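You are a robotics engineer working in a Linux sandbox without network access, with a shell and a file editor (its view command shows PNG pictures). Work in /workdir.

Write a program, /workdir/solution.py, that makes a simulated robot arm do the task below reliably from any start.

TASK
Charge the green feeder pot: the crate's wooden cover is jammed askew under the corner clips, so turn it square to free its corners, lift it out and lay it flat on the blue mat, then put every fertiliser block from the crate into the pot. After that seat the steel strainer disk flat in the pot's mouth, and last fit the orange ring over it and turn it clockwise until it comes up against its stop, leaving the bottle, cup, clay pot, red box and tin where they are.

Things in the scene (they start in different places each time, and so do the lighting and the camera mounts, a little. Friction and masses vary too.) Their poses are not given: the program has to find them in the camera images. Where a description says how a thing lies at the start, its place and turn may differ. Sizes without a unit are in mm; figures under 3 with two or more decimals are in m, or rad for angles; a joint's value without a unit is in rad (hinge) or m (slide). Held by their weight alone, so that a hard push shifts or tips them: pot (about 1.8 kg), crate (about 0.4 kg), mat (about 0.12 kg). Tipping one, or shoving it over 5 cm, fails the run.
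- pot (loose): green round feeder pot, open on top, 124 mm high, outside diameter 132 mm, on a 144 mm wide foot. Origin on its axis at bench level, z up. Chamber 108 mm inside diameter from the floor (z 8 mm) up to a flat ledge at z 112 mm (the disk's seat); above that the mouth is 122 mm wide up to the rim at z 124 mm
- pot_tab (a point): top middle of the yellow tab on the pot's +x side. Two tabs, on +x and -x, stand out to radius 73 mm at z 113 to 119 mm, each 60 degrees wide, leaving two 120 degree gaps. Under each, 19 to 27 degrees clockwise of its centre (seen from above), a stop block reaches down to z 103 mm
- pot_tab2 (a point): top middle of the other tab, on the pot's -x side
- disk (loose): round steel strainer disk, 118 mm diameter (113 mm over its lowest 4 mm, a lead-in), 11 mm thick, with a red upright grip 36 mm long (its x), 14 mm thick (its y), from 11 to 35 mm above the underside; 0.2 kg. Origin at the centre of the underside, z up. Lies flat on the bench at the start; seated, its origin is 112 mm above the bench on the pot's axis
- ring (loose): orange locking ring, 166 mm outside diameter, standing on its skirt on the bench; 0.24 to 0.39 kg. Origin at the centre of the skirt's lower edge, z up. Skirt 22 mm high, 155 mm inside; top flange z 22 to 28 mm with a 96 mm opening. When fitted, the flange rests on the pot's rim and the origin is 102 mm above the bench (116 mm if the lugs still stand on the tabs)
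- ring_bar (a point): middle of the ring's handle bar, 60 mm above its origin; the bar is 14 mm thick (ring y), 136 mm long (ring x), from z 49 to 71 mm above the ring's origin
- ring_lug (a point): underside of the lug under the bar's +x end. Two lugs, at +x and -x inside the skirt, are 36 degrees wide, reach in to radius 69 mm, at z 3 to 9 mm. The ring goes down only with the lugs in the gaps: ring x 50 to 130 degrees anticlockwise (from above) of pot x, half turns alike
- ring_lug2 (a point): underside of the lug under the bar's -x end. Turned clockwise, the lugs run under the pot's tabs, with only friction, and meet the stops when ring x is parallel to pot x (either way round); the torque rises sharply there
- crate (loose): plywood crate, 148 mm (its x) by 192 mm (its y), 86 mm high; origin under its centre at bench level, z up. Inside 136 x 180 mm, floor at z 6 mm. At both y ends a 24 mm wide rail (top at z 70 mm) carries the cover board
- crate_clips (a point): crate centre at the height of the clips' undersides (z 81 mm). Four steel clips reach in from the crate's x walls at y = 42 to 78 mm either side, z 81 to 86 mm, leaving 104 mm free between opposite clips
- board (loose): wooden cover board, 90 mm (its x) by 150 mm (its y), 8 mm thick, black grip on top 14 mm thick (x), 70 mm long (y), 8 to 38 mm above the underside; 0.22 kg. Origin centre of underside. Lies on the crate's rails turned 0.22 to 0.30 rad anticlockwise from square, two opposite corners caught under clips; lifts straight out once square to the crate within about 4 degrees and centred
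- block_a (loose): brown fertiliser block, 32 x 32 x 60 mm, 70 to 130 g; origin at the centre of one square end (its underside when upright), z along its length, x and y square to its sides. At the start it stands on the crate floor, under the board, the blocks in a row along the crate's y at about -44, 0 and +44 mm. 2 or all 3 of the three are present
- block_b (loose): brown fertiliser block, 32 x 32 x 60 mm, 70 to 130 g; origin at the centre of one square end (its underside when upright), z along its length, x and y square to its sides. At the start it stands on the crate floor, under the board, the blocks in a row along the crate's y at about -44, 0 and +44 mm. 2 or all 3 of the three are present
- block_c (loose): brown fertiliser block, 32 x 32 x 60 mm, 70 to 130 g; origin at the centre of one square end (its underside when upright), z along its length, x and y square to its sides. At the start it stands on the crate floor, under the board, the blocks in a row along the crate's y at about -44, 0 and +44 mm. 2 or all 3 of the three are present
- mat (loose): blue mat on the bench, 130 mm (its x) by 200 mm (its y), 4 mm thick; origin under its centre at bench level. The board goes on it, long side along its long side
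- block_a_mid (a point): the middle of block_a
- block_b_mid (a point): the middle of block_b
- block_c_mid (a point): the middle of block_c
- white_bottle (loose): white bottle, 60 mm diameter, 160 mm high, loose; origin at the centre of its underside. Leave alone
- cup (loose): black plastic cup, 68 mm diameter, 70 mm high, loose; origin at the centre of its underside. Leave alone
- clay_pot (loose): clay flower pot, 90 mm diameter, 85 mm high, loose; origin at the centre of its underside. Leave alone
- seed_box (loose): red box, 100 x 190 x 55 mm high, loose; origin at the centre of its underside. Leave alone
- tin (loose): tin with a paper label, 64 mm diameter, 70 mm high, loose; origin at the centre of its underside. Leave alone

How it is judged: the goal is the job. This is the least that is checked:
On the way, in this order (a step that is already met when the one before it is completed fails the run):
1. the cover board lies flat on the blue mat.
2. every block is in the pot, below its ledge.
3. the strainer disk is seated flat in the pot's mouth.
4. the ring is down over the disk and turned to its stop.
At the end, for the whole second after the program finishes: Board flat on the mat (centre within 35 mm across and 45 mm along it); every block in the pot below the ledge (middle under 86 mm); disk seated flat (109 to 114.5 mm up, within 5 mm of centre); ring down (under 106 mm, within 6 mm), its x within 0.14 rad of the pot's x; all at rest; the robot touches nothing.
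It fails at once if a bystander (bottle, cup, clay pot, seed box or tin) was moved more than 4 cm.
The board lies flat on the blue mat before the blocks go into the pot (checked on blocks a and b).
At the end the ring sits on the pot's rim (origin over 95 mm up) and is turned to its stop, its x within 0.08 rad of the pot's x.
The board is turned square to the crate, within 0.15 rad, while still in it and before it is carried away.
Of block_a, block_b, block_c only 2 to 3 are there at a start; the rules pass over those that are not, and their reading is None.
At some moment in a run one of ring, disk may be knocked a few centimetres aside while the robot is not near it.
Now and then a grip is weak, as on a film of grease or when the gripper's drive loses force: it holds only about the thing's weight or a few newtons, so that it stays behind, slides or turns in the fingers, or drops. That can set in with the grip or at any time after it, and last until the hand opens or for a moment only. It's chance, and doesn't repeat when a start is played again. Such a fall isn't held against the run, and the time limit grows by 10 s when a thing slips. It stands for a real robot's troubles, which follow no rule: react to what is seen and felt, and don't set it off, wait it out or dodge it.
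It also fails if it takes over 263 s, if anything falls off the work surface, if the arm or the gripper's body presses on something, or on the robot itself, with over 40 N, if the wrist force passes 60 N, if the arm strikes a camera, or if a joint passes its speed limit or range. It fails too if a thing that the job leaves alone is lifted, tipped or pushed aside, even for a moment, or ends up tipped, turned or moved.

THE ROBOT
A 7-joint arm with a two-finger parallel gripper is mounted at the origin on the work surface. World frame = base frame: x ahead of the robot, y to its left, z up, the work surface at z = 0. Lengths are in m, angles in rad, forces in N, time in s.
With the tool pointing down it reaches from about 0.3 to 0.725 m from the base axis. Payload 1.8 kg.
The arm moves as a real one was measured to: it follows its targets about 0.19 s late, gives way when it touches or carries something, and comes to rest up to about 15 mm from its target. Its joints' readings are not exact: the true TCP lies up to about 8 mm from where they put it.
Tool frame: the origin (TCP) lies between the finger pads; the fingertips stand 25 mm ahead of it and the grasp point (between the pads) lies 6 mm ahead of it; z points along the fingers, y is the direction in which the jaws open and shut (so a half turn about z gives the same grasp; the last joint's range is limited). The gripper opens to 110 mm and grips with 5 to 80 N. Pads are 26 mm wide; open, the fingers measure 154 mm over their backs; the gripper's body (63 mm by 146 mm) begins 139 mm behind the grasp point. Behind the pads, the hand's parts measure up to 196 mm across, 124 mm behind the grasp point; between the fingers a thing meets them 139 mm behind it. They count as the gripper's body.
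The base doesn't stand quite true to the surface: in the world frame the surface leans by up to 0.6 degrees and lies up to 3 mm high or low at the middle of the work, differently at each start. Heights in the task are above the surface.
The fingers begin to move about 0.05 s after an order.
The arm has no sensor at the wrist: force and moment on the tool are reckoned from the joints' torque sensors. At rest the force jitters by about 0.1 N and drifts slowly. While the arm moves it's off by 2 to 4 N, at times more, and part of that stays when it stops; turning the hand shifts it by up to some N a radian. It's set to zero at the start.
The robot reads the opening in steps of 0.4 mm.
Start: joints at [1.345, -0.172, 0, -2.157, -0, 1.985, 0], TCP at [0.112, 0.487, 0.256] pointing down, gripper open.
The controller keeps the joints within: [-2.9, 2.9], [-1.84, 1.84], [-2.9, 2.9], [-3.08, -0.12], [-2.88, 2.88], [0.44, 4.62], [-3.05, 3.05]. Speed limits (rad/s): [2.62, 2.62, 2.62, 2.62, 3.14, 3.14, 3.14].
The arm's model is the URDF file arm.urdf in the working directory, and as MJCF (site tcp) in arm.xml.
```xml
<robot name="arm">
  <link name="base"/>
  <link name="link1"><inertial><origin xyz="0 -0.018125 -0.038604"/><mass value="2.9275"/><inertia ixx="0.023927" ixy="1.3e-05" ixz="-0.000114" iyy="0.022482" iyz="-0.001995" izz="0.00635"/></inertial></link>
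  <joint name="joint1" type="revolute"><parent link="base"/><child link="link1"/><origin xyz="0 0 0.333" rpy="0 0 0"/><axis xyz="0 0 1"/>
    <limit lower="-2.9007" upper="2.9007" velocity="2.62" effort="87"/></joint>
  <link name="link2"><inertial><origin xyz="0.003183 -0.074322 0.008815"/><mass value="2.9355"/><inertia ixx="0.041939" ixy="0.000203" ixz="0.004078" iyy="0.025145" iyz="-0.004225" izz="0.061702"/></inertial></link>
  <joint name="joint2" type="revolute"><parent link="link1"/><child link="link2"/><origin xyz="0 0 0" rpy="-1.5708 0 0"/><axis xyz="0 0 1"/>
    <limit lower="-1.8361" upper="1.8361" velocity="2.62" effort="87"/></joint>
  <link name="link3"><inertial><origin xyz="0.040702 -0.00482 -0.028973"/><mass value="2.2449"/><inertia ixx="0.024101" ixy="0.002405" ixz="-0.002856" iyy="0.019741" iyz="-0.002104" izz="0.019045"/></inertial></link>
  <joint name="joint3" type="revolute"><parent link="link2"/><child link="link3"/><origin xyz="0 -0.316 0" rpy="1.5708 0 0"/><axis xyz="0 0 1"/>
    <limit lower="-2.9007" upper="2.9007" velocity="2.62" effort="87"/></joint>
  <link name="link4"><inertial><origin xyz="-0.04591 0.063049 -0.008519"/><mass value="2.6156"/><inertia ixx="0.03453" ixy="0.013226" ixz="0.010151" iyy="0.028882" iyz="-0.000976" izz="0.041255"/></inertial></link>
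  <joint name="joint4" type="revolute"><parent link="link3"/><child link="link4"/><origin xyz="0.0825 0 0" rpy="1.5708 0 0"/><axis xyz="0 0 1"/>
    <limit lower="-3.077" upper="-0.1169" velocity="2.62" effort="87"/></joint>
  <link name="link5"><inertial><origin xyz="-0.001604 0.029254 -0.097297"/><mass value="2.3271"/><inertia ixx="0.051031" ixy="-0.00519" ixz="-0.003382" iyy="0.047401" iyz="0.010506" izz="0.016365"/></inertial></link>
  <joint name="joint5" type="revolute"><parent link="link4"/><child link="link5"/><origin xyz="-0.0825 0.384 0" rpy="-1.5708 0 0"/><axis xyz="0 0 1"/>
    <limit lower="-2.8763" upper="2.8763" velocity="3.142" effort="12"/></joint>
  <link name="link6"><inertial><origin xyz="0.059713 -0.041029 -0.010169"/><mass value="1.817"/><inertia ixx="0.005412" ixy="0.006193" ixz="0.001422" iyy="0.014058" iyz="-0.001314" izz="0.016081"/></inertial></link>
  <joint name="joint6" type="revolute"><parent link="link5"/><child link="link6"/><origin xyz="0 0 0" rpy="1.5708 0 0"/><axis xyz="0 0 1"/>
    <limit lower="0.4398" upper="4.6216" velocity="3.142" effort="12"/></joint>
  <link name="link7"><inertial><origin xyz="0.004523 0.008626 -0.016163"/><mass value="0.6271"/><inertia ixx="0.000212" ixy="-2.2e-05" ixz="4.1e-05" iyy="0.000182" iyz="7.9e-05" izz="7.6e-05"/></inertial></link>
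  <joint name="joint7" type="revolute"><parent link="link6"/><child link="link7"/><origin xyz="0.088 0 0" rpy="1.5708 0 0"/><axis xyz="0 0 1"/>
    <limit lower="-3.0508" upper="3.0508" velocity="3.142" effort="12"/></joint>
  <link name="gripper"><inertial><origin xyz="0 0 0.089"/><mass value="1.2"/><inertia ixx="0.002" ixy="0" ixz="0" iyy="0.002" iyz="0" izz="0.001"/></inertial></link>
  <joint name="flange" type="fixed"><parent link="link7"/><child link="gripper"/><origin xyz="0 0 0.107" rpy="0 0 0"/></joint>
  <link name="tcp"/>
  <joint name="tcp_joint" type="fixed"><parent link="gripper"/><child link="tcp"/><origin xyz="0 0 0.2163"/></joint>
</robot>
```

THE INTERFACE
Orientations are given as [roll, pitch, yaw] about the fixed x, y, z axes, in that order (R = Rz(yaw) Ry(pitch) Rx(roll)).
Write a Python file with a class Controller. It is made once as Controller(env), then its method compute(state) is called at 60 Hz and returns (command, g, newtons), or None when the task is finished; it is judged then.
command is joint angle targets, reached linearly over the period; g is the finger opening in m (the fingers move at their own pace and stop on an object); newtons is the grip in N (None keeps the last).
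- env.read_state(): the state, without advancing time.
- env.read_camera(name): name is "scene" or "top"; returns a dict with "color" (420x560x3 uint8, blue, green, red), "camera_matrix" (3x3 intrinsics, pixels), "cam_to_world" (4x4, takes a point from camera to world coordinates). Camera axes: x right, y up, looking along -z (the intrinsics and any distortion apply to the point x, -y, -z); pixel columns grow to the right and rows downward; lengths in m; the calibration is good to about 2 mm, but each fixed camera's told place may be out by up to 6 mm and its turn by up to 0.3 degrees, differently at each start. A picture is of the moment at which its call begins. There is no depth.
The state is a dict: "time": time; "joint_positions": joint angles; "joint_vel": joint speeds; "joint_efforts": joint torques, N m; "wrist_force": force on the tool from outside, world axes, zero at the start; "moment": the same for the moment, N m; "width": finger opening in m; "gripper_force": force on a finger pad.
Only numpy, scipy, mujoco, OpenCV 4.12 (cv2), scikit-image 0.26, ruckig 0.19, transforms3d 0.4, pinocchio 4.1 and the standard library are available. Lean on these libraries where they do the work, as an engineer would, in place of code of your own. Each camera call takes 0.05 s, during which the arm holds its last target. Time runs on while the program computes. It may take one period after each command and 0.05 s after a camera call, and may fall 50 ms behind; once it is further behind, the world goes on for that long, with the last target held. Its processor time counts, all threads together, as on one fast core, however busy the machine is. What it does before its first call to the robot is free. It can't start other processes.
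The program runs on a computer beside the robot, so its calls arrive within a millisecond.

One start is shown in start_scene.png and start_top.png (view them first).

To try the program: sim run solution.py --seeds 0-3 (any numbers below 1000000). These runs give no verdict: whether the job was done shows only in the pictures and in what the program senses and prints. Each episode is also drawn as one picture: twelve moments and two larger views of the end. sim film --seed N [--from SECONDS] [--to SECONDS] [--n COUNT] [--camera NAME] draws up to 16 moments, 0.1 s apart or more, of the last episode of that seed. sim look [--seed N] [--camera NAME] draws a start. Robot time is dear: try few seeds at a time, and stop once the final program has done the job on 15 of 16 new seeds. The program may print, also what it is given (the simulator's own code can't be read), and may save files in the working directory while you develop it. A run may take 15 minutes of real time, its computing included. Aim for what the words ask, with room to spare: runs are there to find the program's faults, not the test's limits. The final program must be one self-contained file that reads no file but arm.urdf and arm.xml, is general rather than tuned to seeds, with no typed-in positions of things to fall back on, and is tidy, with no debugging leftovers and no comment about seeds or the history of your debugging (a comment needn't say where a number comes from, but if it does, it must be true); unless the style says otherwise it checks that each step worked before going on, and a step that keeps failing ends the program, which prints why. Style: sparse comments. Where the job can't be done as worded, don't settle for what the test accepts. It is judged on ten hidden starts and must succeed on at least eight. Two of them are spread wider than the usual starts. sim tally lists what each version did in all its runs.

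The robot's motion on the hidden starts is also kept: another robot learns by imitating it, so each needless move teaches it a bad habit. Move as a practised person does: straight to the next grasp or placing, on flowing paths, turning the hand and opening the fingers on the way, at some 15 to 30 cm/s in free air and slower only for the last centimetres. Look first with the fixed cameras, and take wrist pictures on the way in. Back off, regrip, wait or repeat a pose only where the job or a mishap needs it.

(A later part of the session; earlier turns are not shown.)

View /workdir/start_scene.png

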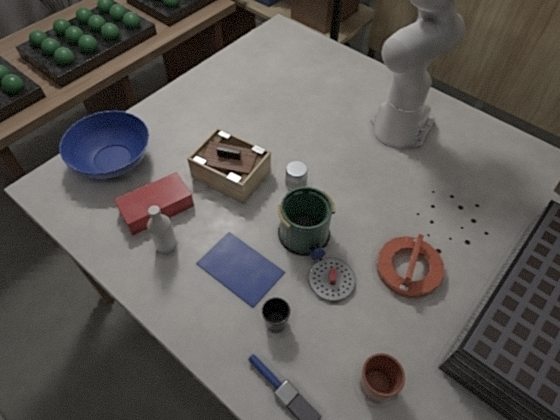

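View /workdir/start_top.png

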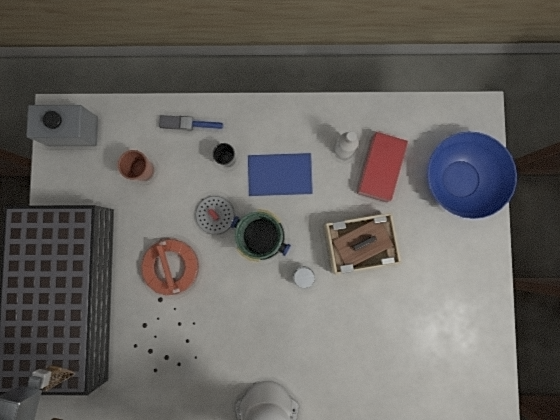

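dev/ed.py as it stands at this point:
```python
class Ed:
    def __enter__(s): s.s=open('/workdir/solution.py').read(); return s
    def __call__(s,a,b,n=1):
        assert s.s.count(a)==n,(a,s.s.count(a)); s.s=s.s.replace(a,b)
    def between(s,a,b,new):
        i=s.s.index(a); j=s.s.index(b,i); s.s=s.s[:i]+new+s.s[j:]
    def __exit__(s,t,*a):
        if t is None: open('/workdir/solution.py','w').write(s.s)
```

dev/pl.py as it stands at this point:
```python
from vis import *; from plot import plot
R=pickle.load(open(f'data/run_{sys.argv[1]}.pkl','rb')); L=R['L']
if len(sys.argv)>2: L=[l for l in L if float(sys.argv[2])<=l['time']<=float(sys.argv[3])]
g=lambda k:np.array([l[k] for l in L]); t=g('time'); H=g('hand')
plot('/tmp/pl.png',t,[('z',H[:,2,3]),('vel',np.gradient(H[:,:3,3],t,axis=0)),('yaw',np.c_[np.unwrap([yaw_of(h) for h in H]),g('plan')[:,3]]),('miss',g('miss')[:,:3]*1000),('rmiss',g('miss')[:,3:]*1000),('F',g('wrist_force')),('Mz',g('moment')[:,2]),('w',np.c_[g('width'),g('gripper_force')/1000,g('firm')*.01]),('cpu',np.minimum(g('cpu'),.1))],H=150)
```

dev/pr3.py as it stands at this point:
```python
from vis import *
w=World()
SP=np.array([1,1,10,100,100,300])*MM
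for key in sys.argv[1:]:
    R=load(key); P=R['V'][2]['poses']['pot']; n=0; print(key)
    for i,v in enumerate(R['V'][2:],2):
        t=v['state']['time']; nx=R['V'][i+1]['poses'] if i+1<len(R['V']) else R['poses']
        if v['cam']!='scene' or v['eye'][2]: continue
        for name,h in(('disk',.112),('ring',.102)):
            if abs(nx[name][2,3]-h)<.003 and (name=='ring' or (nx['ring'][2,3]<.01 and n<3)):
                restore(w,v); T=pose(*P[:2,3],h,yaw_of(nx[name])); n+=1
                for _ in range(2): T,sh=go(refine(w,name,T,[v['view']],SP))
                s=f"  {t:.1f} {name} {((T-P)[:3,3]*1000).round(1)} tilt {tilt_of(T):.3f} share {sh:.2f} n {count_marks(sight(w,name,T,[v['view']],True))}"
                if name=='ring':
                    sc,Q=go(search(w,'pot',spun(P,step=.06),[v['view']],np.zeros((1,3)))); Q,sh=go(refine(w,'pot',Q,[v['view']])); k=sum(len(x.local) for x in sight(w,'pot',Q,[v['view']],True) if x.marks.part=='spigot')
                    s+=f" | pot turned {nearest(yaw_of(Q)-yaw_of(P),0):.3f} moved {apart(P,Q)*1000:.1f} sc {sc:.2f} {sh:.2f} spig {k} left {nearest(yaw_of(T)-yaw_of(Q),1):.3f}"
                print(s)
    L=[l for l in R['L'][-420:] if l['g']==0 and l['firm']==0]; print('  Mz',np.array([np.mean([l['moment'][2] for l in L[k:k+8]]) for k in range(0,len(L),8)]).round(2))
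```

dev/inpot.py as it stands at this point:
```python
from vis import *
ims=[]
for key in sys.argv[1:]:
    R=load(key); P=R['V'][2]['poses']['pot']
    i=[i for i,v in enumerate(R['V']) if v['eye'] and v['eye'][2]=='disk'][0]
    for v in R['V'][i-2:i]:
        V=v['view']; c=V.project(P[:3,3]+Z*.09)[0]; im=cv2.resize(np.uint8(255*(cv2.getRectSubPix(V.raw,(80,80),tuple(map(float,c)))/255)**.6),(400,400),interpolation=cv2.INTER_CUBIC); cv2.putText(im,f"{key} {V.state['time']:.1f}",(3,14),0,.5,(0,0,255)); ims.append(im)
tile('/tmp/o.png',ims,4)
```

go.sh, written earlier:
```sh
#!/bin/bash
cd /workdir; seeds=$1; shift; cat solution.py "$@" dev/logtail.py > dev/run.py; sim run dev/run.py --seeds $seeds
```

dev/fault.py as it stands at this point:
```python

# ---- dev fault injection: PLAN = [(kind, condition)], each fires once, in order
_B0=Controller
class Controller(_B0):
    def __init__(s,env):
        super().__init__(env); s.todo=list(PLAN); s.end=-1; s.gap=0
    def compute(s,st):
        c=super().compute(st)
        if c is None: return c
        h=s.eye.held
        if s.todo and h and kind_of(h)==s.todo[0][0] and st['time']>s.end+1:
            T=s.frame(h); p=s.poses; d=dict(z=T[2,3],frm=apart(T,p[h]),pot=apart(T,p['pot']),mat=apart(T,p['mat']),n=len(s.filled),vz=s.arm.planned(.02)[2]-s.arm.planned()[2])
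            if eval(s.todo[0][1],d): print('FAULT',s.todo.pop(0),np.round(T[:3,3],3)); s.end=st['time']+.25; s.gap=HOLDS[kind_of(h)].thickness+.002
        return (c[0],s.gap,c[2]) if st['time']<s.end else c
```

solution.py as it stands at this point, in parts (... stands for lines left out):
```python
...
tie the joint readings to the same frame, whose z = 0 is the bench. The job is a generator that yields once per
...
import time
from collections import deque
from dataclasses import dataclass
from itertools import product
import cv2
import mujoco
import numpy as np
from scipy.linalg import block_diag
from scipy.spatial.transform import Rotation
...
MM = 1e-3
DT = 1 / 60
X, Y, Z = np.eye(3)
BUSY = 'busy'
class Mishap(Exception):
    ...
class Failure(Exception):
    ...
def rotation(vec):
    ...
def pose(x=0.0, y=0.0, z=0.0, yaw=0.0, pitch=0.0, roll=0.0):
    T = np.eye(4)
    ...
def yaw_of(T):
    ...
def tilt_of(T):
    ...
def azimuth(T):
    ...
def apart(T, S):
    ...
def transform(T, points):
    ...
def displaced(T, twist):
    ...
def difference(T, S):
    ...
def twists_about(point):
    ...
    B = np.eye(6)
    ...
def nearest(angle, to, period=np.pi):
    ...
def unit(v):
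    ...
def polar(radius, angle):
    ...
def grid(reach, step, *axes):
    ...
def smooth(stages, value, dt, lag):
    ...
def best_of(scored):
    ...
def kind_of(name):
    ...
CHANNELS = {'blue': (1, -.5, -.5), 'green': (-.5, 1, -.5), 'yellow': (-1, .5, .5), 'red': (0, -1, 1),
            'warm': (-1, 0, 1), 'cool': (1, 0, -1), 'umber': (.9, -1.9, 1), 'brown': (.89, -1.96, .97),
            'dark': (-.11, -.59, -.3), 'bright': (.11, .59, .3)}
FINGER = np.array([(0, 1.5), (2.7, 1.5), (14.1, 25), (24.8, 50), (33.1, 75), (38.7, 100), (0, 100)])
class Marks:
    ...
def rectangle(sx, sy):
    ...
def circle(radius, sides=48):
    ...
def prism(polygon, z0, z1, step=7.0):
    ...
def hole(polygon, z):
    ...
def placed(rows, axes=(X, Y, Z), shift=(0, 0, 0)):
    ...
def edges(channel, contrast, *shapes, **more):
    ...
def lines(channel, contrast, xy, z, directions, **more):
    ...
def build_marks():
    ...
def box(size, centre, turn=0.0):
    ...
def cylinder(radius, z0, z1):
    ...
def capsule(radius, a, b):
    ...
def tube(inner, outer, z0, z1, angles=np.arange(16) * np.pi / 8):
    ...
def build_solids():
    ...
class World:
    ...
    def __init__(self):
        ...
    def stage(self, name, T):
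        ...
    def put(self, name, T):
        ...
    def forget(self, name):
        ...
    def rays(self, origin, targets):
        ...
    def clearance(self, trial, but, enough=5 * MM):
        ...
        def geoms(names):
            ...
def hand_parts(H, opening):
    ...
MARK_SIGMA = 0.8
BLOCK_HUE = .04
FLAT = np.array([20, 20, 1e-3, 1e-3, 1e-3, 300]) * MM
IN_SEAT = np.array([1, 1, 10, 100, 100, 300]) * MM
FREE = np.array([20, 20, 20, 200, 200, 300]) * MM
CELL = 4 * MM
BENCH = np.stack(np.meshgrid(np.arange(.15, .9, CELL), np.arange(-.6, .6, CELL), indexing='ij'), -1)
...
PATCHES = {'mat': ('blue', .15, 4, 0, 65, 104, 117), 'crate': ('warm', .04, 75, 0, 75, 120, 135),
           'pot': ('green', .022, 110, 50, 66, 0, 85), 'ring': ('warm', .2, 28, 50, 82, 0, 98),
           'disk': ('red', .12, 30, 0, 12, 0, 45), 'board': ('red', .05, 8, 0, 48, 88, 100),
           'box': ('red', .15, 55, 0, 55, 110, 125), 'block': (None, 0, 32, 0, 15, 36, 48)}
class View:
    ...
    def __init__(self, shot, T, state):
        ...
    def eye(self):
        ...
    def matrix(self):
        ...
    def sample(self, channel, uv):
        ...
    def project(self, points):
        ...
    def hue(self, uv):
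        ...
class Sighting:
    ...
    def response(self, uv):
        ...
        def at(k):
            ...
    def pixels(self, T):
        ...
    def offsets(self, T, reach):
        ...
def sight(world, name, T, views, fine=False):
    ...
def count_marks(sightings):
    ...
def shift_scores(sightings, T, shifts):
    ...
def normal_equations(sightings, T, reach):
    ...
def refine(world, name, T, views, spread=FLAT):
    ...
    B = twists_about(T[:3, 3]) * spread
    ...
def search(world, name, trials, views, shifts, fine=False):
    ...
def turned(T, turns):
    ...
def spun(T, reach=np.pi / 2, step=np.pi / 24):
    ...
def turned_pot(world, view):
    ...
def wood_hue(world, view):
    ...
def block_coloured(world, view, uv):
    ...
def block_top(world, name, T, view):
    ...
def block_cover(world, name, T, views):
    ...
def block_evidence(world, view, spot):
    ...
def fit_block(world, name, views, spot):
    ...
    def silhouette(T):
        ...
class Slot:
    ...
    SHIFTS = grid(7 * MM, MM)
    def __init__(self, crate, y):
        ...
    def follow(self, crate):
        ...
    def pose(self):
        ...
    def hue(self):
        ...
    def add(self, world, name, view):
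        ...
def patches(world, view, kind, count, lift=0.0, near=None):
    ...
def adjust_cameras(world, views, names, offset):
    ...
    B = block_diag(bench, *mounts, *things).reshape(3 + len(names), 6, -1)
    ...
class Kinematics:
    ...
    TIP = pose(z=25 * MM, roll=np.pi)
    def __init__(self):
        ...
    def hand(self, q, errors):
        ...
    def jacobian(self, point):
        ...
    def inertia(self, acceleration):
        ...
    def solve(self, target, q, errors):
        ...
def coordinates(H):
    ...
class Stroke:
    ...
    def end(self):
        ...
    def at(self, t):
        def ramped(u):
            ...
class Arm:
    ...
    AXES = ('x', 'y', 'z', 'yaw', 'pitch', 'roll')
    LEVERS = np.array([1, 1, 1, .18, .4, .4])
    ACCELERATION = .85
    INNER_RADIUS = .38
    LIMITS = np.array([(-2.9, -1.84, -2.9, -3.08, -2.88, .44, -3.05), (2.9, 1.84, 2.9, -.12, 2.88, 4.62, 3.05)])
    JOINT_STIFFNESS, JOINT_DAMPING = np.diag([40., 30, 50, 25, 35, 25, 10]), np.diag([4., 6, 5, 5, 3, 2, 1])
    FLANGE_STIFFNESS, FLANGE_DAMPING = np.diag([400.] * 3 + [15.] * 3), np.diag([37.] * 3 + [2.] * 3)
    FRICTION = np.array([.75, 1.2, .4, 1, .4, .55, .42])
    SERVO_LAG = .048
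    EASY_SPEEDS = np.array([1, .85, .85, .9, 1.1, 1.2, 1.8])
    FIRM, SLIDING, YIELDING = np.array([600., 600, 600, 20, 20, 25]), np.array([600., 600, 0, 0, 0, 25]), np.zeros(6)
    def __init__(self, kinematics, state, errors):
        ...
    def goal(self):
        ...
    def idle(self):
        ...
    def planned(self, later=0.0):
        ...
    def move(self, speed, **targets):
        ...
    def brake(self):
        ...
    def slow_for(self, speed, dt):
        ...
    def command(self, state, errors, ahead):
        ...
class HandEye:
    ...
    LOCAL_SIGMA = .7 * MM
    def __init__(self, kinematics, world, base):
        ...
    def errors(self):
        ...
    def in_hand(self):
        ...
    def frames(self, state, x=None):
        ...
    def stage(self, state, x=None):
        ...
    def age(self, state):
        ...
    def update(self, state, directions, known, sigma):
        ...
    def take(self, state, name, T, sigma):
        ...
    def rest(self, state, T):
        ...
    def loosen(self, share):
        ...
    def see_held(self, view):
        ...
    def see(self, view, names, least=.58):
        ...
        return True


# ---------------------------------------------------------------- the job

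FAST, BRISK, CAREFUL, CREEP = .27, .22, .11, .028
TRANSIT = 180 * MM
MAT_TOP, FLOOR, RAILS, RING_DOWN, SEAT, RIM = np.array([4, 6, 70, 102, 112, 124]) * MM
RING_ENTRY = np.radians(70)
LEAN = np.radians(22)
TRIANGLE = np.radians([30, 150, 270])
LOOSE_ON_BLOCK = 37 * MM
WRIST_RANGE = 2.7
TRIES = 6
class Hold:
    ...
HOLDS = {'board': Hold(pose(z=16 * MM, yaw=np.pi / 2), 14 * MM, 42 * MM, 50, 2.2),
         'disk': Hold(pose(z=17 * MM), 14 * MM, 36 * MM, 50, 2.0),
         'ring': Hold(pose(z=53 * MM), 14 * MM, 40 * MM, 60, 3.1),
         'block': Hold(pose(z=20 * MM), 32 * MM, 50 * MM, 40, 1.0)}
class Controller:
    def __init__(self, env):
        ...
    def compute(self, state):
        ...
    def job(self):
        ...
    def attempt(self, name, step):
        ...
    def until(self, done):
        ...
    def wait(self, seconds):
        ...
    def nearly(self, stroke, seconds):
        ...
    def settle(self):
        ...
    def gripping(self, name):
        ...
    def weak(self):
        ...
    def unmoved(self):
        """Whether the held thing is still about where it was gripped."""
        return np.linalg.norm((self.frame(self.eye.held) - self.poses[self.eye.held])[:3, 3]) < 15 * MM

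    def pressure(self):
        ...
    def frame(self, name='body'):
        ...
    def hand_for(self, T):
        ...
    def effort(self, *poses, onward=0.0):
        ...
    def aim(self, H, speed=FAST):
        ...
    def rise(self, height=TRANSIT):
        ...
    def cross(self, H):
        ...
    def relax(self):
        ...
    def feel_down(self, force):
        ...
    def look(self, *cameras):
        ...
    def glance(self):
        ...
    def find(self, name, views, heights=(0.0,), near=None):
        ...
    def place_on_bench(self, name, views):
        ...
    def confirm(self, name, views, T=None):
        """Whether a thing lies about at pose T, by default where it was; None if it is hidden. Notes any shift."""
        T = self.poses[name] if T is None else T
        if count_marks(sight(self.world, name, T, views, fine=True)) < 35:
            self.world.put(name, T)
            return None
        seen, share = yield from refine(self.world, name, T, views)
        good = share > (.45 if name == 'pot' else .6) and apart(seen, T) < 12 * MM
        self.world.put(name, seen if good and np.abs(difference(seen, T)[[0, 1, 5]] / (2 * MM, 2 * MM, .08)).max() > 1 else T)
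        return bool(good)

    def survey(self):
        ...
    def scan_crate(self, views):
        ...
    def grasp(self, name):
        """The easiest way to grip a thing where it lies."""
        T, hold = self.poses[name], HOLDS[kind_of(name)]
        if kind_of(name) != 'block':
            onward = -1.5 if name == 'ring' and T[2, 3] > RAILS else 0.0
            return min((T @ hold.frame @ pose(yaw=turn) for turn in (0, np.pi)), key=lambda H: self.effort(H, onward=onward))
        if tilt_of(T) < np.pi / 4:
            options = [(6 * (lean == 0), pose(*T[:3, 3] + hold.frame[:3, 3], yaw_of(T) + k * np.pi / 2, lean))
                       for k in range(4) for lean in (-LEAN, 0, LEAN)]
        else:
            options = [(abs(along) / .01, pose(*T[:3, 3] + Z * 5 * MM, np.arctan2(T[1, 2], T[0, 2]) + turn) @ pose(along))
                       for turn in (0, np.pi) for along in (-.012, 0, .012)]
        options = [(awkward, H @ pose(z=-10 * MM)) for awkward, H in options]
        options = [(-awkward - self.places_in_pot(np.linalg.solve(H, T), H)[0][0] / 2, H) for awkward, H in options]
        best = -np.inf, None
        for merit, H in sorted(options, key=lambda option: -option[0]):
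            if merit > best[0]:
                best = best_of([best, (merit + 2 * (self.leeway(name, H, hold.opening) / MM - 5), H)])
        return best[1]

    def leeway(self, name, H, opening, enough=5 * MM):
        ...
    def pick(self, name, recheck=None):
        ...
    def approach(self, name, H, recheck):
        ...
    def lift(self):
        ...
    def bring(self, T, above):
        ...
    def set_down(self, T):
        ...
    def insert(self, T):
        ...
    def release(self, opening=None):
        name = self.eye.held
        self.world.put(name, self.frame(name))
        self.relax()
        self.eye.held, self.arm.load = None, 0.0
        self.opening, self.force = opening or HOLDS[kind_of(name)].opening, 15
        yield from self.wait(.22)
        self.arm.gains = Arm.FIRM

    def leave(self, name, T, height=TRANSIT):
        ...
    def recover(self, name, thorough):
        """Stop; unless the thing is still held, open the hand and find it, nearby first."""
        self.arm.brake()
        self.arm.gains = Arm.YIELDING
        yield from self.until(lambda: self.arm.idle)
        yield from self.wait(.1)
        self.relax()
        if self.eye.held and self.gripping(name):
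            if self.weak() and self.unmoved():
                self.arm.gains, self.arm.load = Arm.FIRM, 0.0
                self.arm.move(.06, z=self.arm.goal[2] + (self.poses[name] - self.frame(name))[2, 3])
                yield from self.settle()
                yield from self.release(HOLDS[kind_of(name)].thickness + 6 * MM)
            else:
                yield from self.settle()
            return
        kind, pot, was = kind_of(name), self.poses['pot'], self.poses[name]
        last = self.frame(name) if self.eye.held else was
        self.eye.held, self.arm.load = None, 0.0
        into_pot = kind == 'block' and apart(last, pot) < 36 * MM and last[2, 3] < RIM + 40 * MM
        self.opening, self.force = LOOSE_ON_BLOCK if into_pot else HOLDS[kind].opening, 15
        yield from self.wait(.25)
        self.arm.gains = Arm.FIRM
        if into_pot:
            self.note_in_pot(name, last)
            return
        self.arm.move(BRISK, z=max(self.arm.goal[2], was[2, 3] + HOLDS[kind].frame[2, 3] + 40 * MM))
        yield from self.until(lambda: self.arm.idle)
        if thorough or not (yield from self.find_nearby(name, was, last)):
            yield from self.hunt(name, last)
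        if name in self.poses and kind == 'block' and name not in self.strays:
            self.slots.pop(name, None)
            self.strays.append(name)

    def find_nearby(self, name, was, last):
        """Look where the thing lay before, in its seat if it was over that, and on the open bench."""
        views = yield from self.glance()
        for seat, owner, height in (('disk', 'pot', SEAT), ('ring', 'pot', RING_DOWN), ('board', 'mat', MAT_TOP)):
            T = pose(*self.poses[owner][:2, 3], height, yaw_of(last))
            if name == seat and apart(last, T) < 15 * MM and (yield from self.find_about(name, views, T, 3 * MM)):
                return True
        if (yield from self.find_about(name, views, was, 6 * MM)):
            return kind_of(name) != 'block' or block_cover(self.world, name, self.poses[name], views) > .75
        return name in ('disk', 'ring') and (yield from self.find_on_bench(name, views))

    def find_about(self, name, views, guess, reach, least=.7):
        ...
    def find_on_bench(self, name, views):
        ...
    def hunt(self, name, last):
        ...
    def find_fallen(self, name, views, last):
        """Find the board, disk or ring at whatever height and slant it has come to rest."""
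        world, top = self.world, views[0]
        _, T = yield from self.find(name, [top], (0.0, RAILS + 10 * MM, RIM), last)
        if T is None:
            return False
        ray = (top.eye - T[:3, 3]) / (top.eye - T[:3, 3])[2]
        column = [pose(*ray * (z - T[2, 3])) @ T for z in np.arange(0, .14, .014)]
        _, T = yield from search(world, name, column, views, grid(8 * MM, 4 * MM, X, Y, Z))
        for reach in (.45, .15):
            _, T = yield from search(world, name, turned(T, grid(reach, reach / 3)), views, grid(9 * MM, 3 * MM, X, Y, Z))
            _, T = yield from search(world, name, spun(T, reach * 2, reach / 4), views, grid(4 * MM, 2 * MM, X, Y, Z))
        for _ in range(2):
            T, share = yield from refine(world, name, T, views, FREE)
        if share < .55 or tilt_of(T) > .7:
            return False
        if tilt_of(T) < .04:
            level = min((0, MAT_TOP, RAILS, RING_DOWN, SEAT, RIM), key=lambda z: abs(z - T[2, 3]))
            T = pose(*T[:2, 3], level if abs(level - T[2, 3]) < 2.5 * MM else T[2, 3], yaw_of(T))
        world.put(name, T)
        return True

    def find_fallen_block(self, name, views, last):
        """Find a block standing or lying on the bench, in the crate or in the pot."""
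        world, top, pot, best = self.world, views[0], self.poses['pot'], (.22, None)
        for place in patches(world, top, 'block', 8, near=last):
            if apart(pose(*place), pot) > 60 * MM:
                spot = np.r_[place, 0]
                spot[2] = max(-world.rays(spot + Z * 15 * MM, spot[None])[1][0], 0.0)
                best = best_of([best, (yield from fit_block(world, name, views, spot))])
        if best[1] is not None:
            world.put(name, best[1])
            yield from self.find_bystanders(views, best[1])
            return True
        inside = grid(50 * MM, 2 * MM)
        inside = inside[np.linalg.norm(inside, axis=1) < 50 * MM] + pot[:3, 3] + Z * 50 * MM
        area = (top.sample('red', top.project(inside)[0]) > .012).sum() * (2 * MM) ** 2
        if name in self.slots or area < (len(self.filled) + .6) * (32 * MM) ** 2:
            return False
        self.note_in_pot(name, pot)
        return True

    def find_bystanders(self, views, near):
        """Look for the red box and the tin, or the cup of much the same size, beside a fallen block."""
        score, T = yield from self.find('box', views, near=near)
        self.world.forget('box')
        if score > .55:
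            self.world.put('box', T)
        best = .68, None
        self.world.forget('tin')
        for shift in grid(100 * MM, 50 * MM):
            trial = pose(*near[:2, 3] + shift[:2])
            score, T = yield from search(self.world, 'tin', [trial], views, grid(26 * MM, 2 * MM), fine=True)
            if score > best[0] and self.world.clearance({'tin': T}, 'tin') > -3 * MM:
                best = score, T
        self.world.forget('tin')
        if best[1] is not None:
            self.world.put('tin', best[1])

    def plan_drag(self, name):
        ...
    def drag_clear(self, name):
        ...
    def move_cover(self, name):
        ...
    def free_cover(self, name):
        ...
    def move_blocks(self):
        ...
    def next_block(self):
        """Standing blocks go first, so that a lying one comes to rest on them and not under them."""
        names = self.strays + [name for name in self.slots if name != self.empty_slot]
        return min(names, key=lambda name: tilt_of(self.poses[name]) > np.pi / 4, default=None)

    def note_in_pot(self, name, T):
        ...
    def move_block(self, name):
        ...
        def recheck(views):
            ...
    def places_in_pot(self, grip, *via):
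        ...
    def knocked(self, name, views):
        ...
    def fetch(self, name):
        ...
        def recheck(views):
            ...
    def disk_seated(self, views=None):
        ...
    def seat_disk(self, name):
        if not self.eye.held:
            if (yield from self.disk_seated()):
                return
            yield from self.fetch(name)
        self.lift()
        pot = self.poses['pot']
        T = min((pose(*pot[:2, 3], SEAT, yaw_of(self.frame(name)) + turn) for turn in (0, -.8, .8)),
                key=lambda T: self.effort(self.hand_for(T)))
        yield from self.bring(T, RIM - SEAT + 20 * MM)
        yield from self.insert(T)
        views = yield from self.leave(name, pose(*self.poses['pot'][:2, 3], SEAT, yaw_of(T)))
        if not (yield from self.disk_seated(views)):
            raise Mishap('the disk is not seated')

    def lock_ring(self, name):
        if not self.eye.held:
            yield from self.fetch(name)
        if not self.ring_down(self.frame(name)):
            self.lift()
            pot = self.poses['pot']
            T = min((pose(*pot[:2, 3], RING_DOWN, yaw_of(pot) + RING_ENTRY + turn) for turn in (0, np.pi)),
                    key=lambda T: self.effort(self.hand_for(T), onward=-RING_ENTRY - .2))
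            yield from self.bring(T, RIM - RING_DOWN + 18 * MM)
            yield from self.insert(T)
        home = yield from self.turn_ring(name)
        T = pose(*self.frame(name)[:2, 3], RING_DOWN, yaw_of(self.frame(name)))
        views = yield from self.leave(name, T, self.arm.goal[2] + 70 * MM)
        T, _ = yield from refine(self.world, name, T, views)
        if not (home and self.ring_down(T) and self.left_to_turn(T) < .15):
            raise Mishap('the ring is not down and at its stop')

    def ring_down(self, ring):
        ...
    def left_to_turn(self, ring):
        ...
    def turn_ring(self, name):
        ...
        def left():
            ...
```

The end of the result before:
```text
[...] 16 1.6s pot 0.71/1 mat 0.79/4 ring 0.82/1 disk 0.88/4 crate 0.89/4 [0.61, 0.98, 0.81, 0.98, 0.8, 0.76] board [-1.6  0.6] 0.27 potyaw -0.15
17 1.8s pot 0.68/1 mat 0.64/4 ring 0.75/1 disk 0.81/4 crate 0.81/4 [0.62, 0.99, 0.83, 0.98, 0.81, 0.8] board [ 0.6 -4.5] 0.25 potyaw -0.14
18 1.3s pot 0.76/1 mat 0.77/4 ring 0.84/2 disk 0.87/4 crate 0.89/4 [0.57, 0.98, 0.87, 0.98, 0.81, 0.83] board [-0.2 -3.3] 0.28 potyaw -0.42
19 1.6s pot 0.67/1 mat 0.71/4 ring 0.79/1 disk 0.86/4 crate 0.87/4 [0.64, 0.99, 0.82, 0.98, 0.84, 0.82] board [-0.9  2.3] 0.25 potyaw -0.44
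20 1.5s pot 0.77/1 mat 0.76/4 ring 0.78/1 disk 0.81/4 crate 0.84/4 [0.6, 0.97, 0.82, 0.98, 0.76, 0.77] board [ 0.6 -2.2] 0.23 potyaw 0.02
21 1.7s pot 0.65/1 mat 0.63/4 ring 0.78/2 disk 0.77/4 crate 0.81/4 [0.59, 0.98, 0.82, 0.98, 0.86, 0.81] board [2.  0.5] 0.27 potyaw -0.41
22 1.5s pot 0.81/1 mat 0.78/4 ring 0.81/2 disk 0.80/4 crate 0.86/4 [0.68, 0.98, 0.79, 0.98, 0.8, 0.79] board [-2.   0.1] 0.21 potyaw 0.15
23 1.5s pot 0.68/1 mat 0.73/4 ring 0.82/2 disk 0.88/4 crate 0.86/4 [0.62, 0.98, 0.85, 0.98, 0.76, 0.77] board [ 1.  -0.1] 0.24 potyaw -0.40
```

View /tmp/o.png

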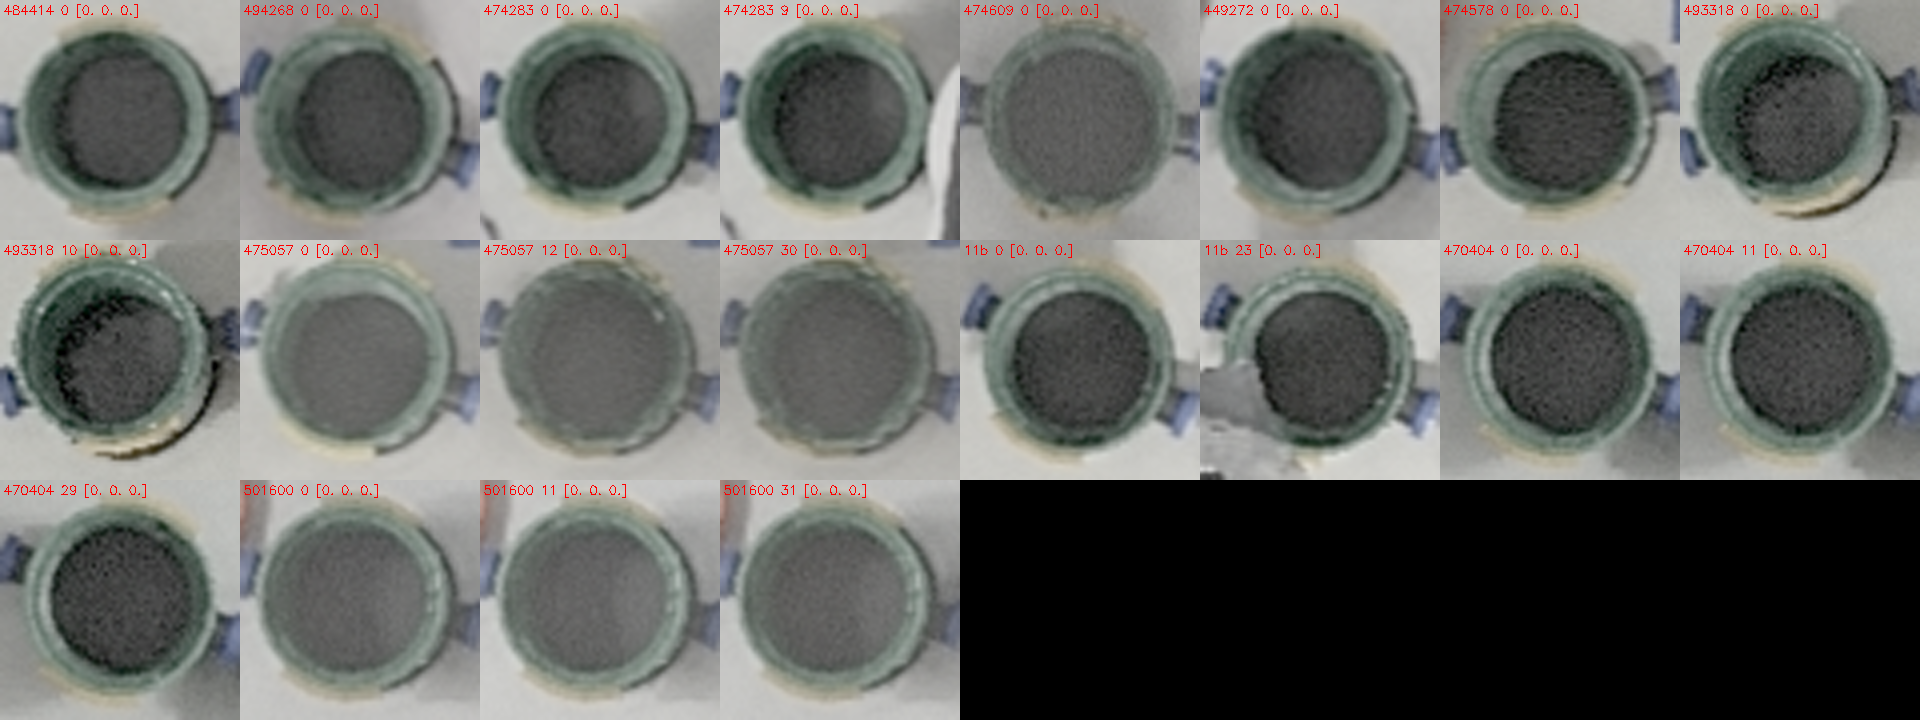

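```bash
cd /workdir && python - <<'E'
import sys; sys.path.insert(0,'dev')
from ed import Ed
with Ed() as r:
    r('''nearby first."""
        self.arm.brake()''','''nearby first."""
        kind, pot, was = kind_of(name), self.poses['pot'], self.poses[name]
        last = self.frame(name) if self.eye.held else was
        self.arm.brake()''')
    r('''        kind, pot, was = kind_of(name), self.poses['pot'], self.poses[name]
        last = self.frame(name) if self.eye.held else was
        self.eye.held, self.arm.load = None, 0.0
        into_pot = kind == 'block' and apart(last, pot) < 36 * MM and last[2, 3] < RIM + 40 * MM''','''        self.eye.held, self.arm.load = None, 0.0
        into_pot = kind == 'block' and apart(last, pot) < 36 * MM and last[2, 3] < RIM + 10 * MM''')
    r("(self.poses[name] - self.frame(name))[2, 3])","(was - self.frame(name))[2, 3])")
    r("self.release(HOLDS[kind_of(name)].thickness + 6 * MM)","self.release(HOLDS[kind].thickness + 6 * MM)")
    r("apart(last, T) < 15 * MM and (yield","apart(last, T) < 40 * MM and (yield")
    r("if name in self.slots or area < (len(self.filled) + .6) * (32 * MM) ** 2:","if name in self.slots or apart(last, pot) > .12 or area < .4 * (len(self.filled) + 1) * (32 * MM) ** 2:")
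    r("        self.note_in_pot(name, pot)\n","        print('The block has fallen into the pot')\n        self.note_in_pot(name, pot)\n")
    r("            yield from self.insert(T)\n        home","            yield from self.insert(T)\n            self.world.put(name, self.frame(name))\n        home")
    r('"""Whether the held thing is still about where it was gripped."""','"""Whether the held thing is still about where it last rested."""')
    r("MAT_TOP, FLOOR, RAILS, RING_DOWN, SEAT, RIM = np.array([4, 6, 70,","MAT_TOP, RAILS, RING_DOWN, SEAT, RIM = np.array([4, 70,")
    r("""        self.world.put(name, seen if good and np.abs(difference(seen, T)[[0, 1, 5]] / (2 * MM, 2 * MM, .08)).max() > 1 else T)
""","""        shifted = (np.abs(difference(seen, T)[[0, 1, 5]]) > (2 * MM, 2 * MM, .08)).any()
        self.world.put(name, seen if good and shifted else T)
""")
    r("""            return min((T @ hold.frame @ pose(yaw=turn) for turn in (0, np.pi)), key=lambda H: self.effort(H, onward=onward))
""","""            return min((T @ hold.frame @ pose(yaw=turn) for turn in (0, np.pi)),
                       key=lambda H: self.effort(H, onward=onward))
""")
    r("""            options = [(abs(along) / .01, pose(*T[:3, 3] + Z * 5 * MM, np.arctan2(T[1, 2], T[0, 2]) + turn) @ pose(along))
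""","""            heading = np.arctan2(T[1, 2], T[0, 2])
            options = [(abs(along) / .01, pose(*T[:3, 3] + Z * 5 * MM, heading + turn) @ pose(along))
""")
    r("""            _, T = yield from search(world, name, turned(T, grid(reach, reach / 3)), views, grid(9 * MM, 3 * MM, X, Y, Z))
""","""            tilted = turned(T, grid(reach, reach / 3))
            _, T = yield from search(world, name, tilted, views, grid(9 * MM, 3 * MM, X, Y, Z))
""")
    r("            self.world.put('box', T)\n","            self.world.put('box', (yield from refine(self.world, 'box', T, views))[0])\n")
    r("Standing blocks go first, so that a lying one comes to rest on them and not under them.","Standing blocks go first, while the pot's floor is still clear for them.")
E
awk 'length>120{print FILENAME": "FNR": "length}' solution.py
python - <<'E'
s=open('/workdir/dev/fault.py').read()
s=s.replace("vz=s.arm","left=s.left_to_turn(T),turn=abs(nearest(yaw_of(T)-yaw_of(p[h]),0)),vz=s.arm")
s=s.replace("print('FAULT',s.todo.pop(0),np.round(T[:3,3],3)); s.end=st['time']+.25;","s.weakf=len(s.todo[0])>2; print('FAULT',s.todo.pop(0),np.round(T[:3,3],3)); s.end=st['time']+(0 if s.weakf else .25);")
s=s.replace("s.gap=0\n","s.gap=0; s.weakf=False\n").replace("        return (c[0],s.gap","        if c[1]>0: s.weakf=False\n        if s.weakf: return c[0],c[1],5\n        return (c[0],s.gap")
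open('/workdir/dev/fault.py','w').write(s)
E
cat > dev/pa.py <<'E'
PLAN=[('board','turn>.1','weak'),('block','pot<.035 and z>.18'),('ring','z<.11 and pot<.01 and left<.5','weak')]
E
time dev/go.sh 14 dev/pa.py dev/fault.py
```

```text
seed 14: ran (59.38 s, 0.68 s of it while the program computed)
  peaks (forces smoothed over 0.04 s; joint_speed as a share of its limit): {'wrist_N': 16.59, 'joint_speed': 0.41}
  printed:
    [5.3]   pick board True 0.012 [  0.6  -0.  -15.3]
    [5.7] FAULT ('board', 'turn>.1', 'weak') [ 0.523 -0.322  0.07 ]
    [5.7] Trying again: the grip on the board has gone weak
    [6.7]   release block in-hand fix [ 0. -0. -0. -0. -0. -0.]
    [7.0]   pick board True 0.012 [  0.7  -0.  -15.3]
    [7.0] Trying again: the grip on the board has gone weak
    [7.8]   release block in-hand fix [ 0. -0. -0. -0.  0. -0.]
    [8.1]   pick board True 0.0112 [  0.7  -0.  -15.3]
    [12.3]   set_down board 0.0005 off [ 0.5 -0.3]
    [13.0]   scan_crate 0:0.089/49[ 0. -3.] 1:0.094/49[-0.  0.] 2:0.100/49[ 1. -1.]
    [14.0]   scan_crate 0:0.089/49[ 0. -3.] 1:0.070/74[-0.  0.] 2:0.078/68[ 1. -0.]
    [15.9]   pick block0 True 0.0295 [ 6.9  0.  -7.7]
    [16.6]   scan_crate 1:0.073/123[-1.  1.] 2:0.078/114[ 1. -0.]
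    [18.0]   see block0 False
    [18.1]   see block0 False
    [18.7] FAULT ('block', 'pot<.035 and z>.18') [0.552 0.066 0.2  ]
    [19.0] Trying again: the block slipped out of the fingers
    [20.1]   see finger0 False
    [20.1]   find_nearby block0 False
    [23.4] The block has fallen into the pot
    [23.4]   find_fallen_block block0 True
    [25.5]   scan_crate 1:0.075/172[-1.  1.] 2:0.077/160[ 1. -0.]
    [27.4]   pick block1 True 0.0295 [ 8.  0. -7.]
    [27.5] Trying again: the grip on the block has gone weak
    [28.3]   release block in-hand fix [ 0.1  0.  -0.   0.   0.   0. ]
    [28.6]   pick block1 True 0.0295 [ 7.8  0.  -7. ]
    [29.3]   scan_crate 2:0.077/209[0. 2.]
    [32.4]   feel_down 4.5 0.0792
    [32.6]   release block in-hand fix [-1.   0.  -0.   0.1  0.4 -0.2]
    [32.8]   scan_crate 2:0.081/307[0. 2.]
    [34.0]   scan_crate 2:0.079/356[0. 2.]
    [35.9]   pick block2 True 0.0295 [-7.5  0.  -8.1]
    [39.6]   feel_down 4.5 0.0797
    [39.9]   release block in-hand fix [-0.   0.   0.5  0.3 -0.4  0.6]
    [42.8]   pick disk True 0.0108 [  0.2   0.  -16.8]
    [46.3]   set_down disk 0.0001 off [ 0.4 -0.2]
    [49.3]   pick ring True 0.0101 [ -0.3   0.  -52.6]
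    [53.0]   set_down ring 0.0005 off [ 0.4 -0. ]
    [53.9] FAULT ('ring', 'z<.11 and pot<.01 and left<.5', 'weak') [0.549 0.099 0.102]
    [53.9] Trying again: the grip on the ring has gone weak
    [55.0]   release block in-hand fix [ 0.3  0.  -0.2  0.9  0.1  0.8]
    [55.3]   pick ring True 0.0105 [  0.4   0.  -51.7]
    [57.0]   turn_ring -0.068
    [57.9] Done: cover on the mat, 3 blocks in the pot, disk seated, ring at its stop
    [57.9] log 493713
seed 14 drawn, picture: /workdir/pics/film_46_14.png
1 run

real	3m28.186s
user	0m0.069s
sys	0m0.033s
```

```bash
cd /workdir && python dev/pl.py 493713 33 58; python dev/pr3.py 493713; cp /tmp/pl.png /tmp/pl2.png; python dev/inpot.py 493713
```

View /tmp/pl2.png

View /tmp/o.png

```text
493713
  46.8 disk [  0.2  -0.2 112.5] tilt 0.002 share 0.94 n 44
  46.9 disk [  0.3  -0.3 112.5] tilt 0.004 share 0.92 n 50
  47.3 disk [  0.2  -0.2 112.5] tilt 0.003 share 0.93 n 58
  55.0 ring [  0.1   0.3 102.1] tilt 0.008 share 0.63 n 168 | pot turned -0.020 moved 0.8 sc 0.61 0.92 spig 11 left -0.118
  57.4 ring [  0.4  -0.3 101. ] tilt 0.001 share 0.78 n 173 | pot turned -0.047 moved 0.9 sc 0.60 0.92 spig 13 left 0.023
  Mz [ 0.09  0.04  0.06 -0.02  0.04 -0.01 -0.02  0.02 -0.02 -0.01 -0.03 -0.13 -0.06 -0.04  0.01  0.03  0.05  0.06  0.1   0.11  0.12  0.02  0.03  0.2   0.44  0.52]
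```

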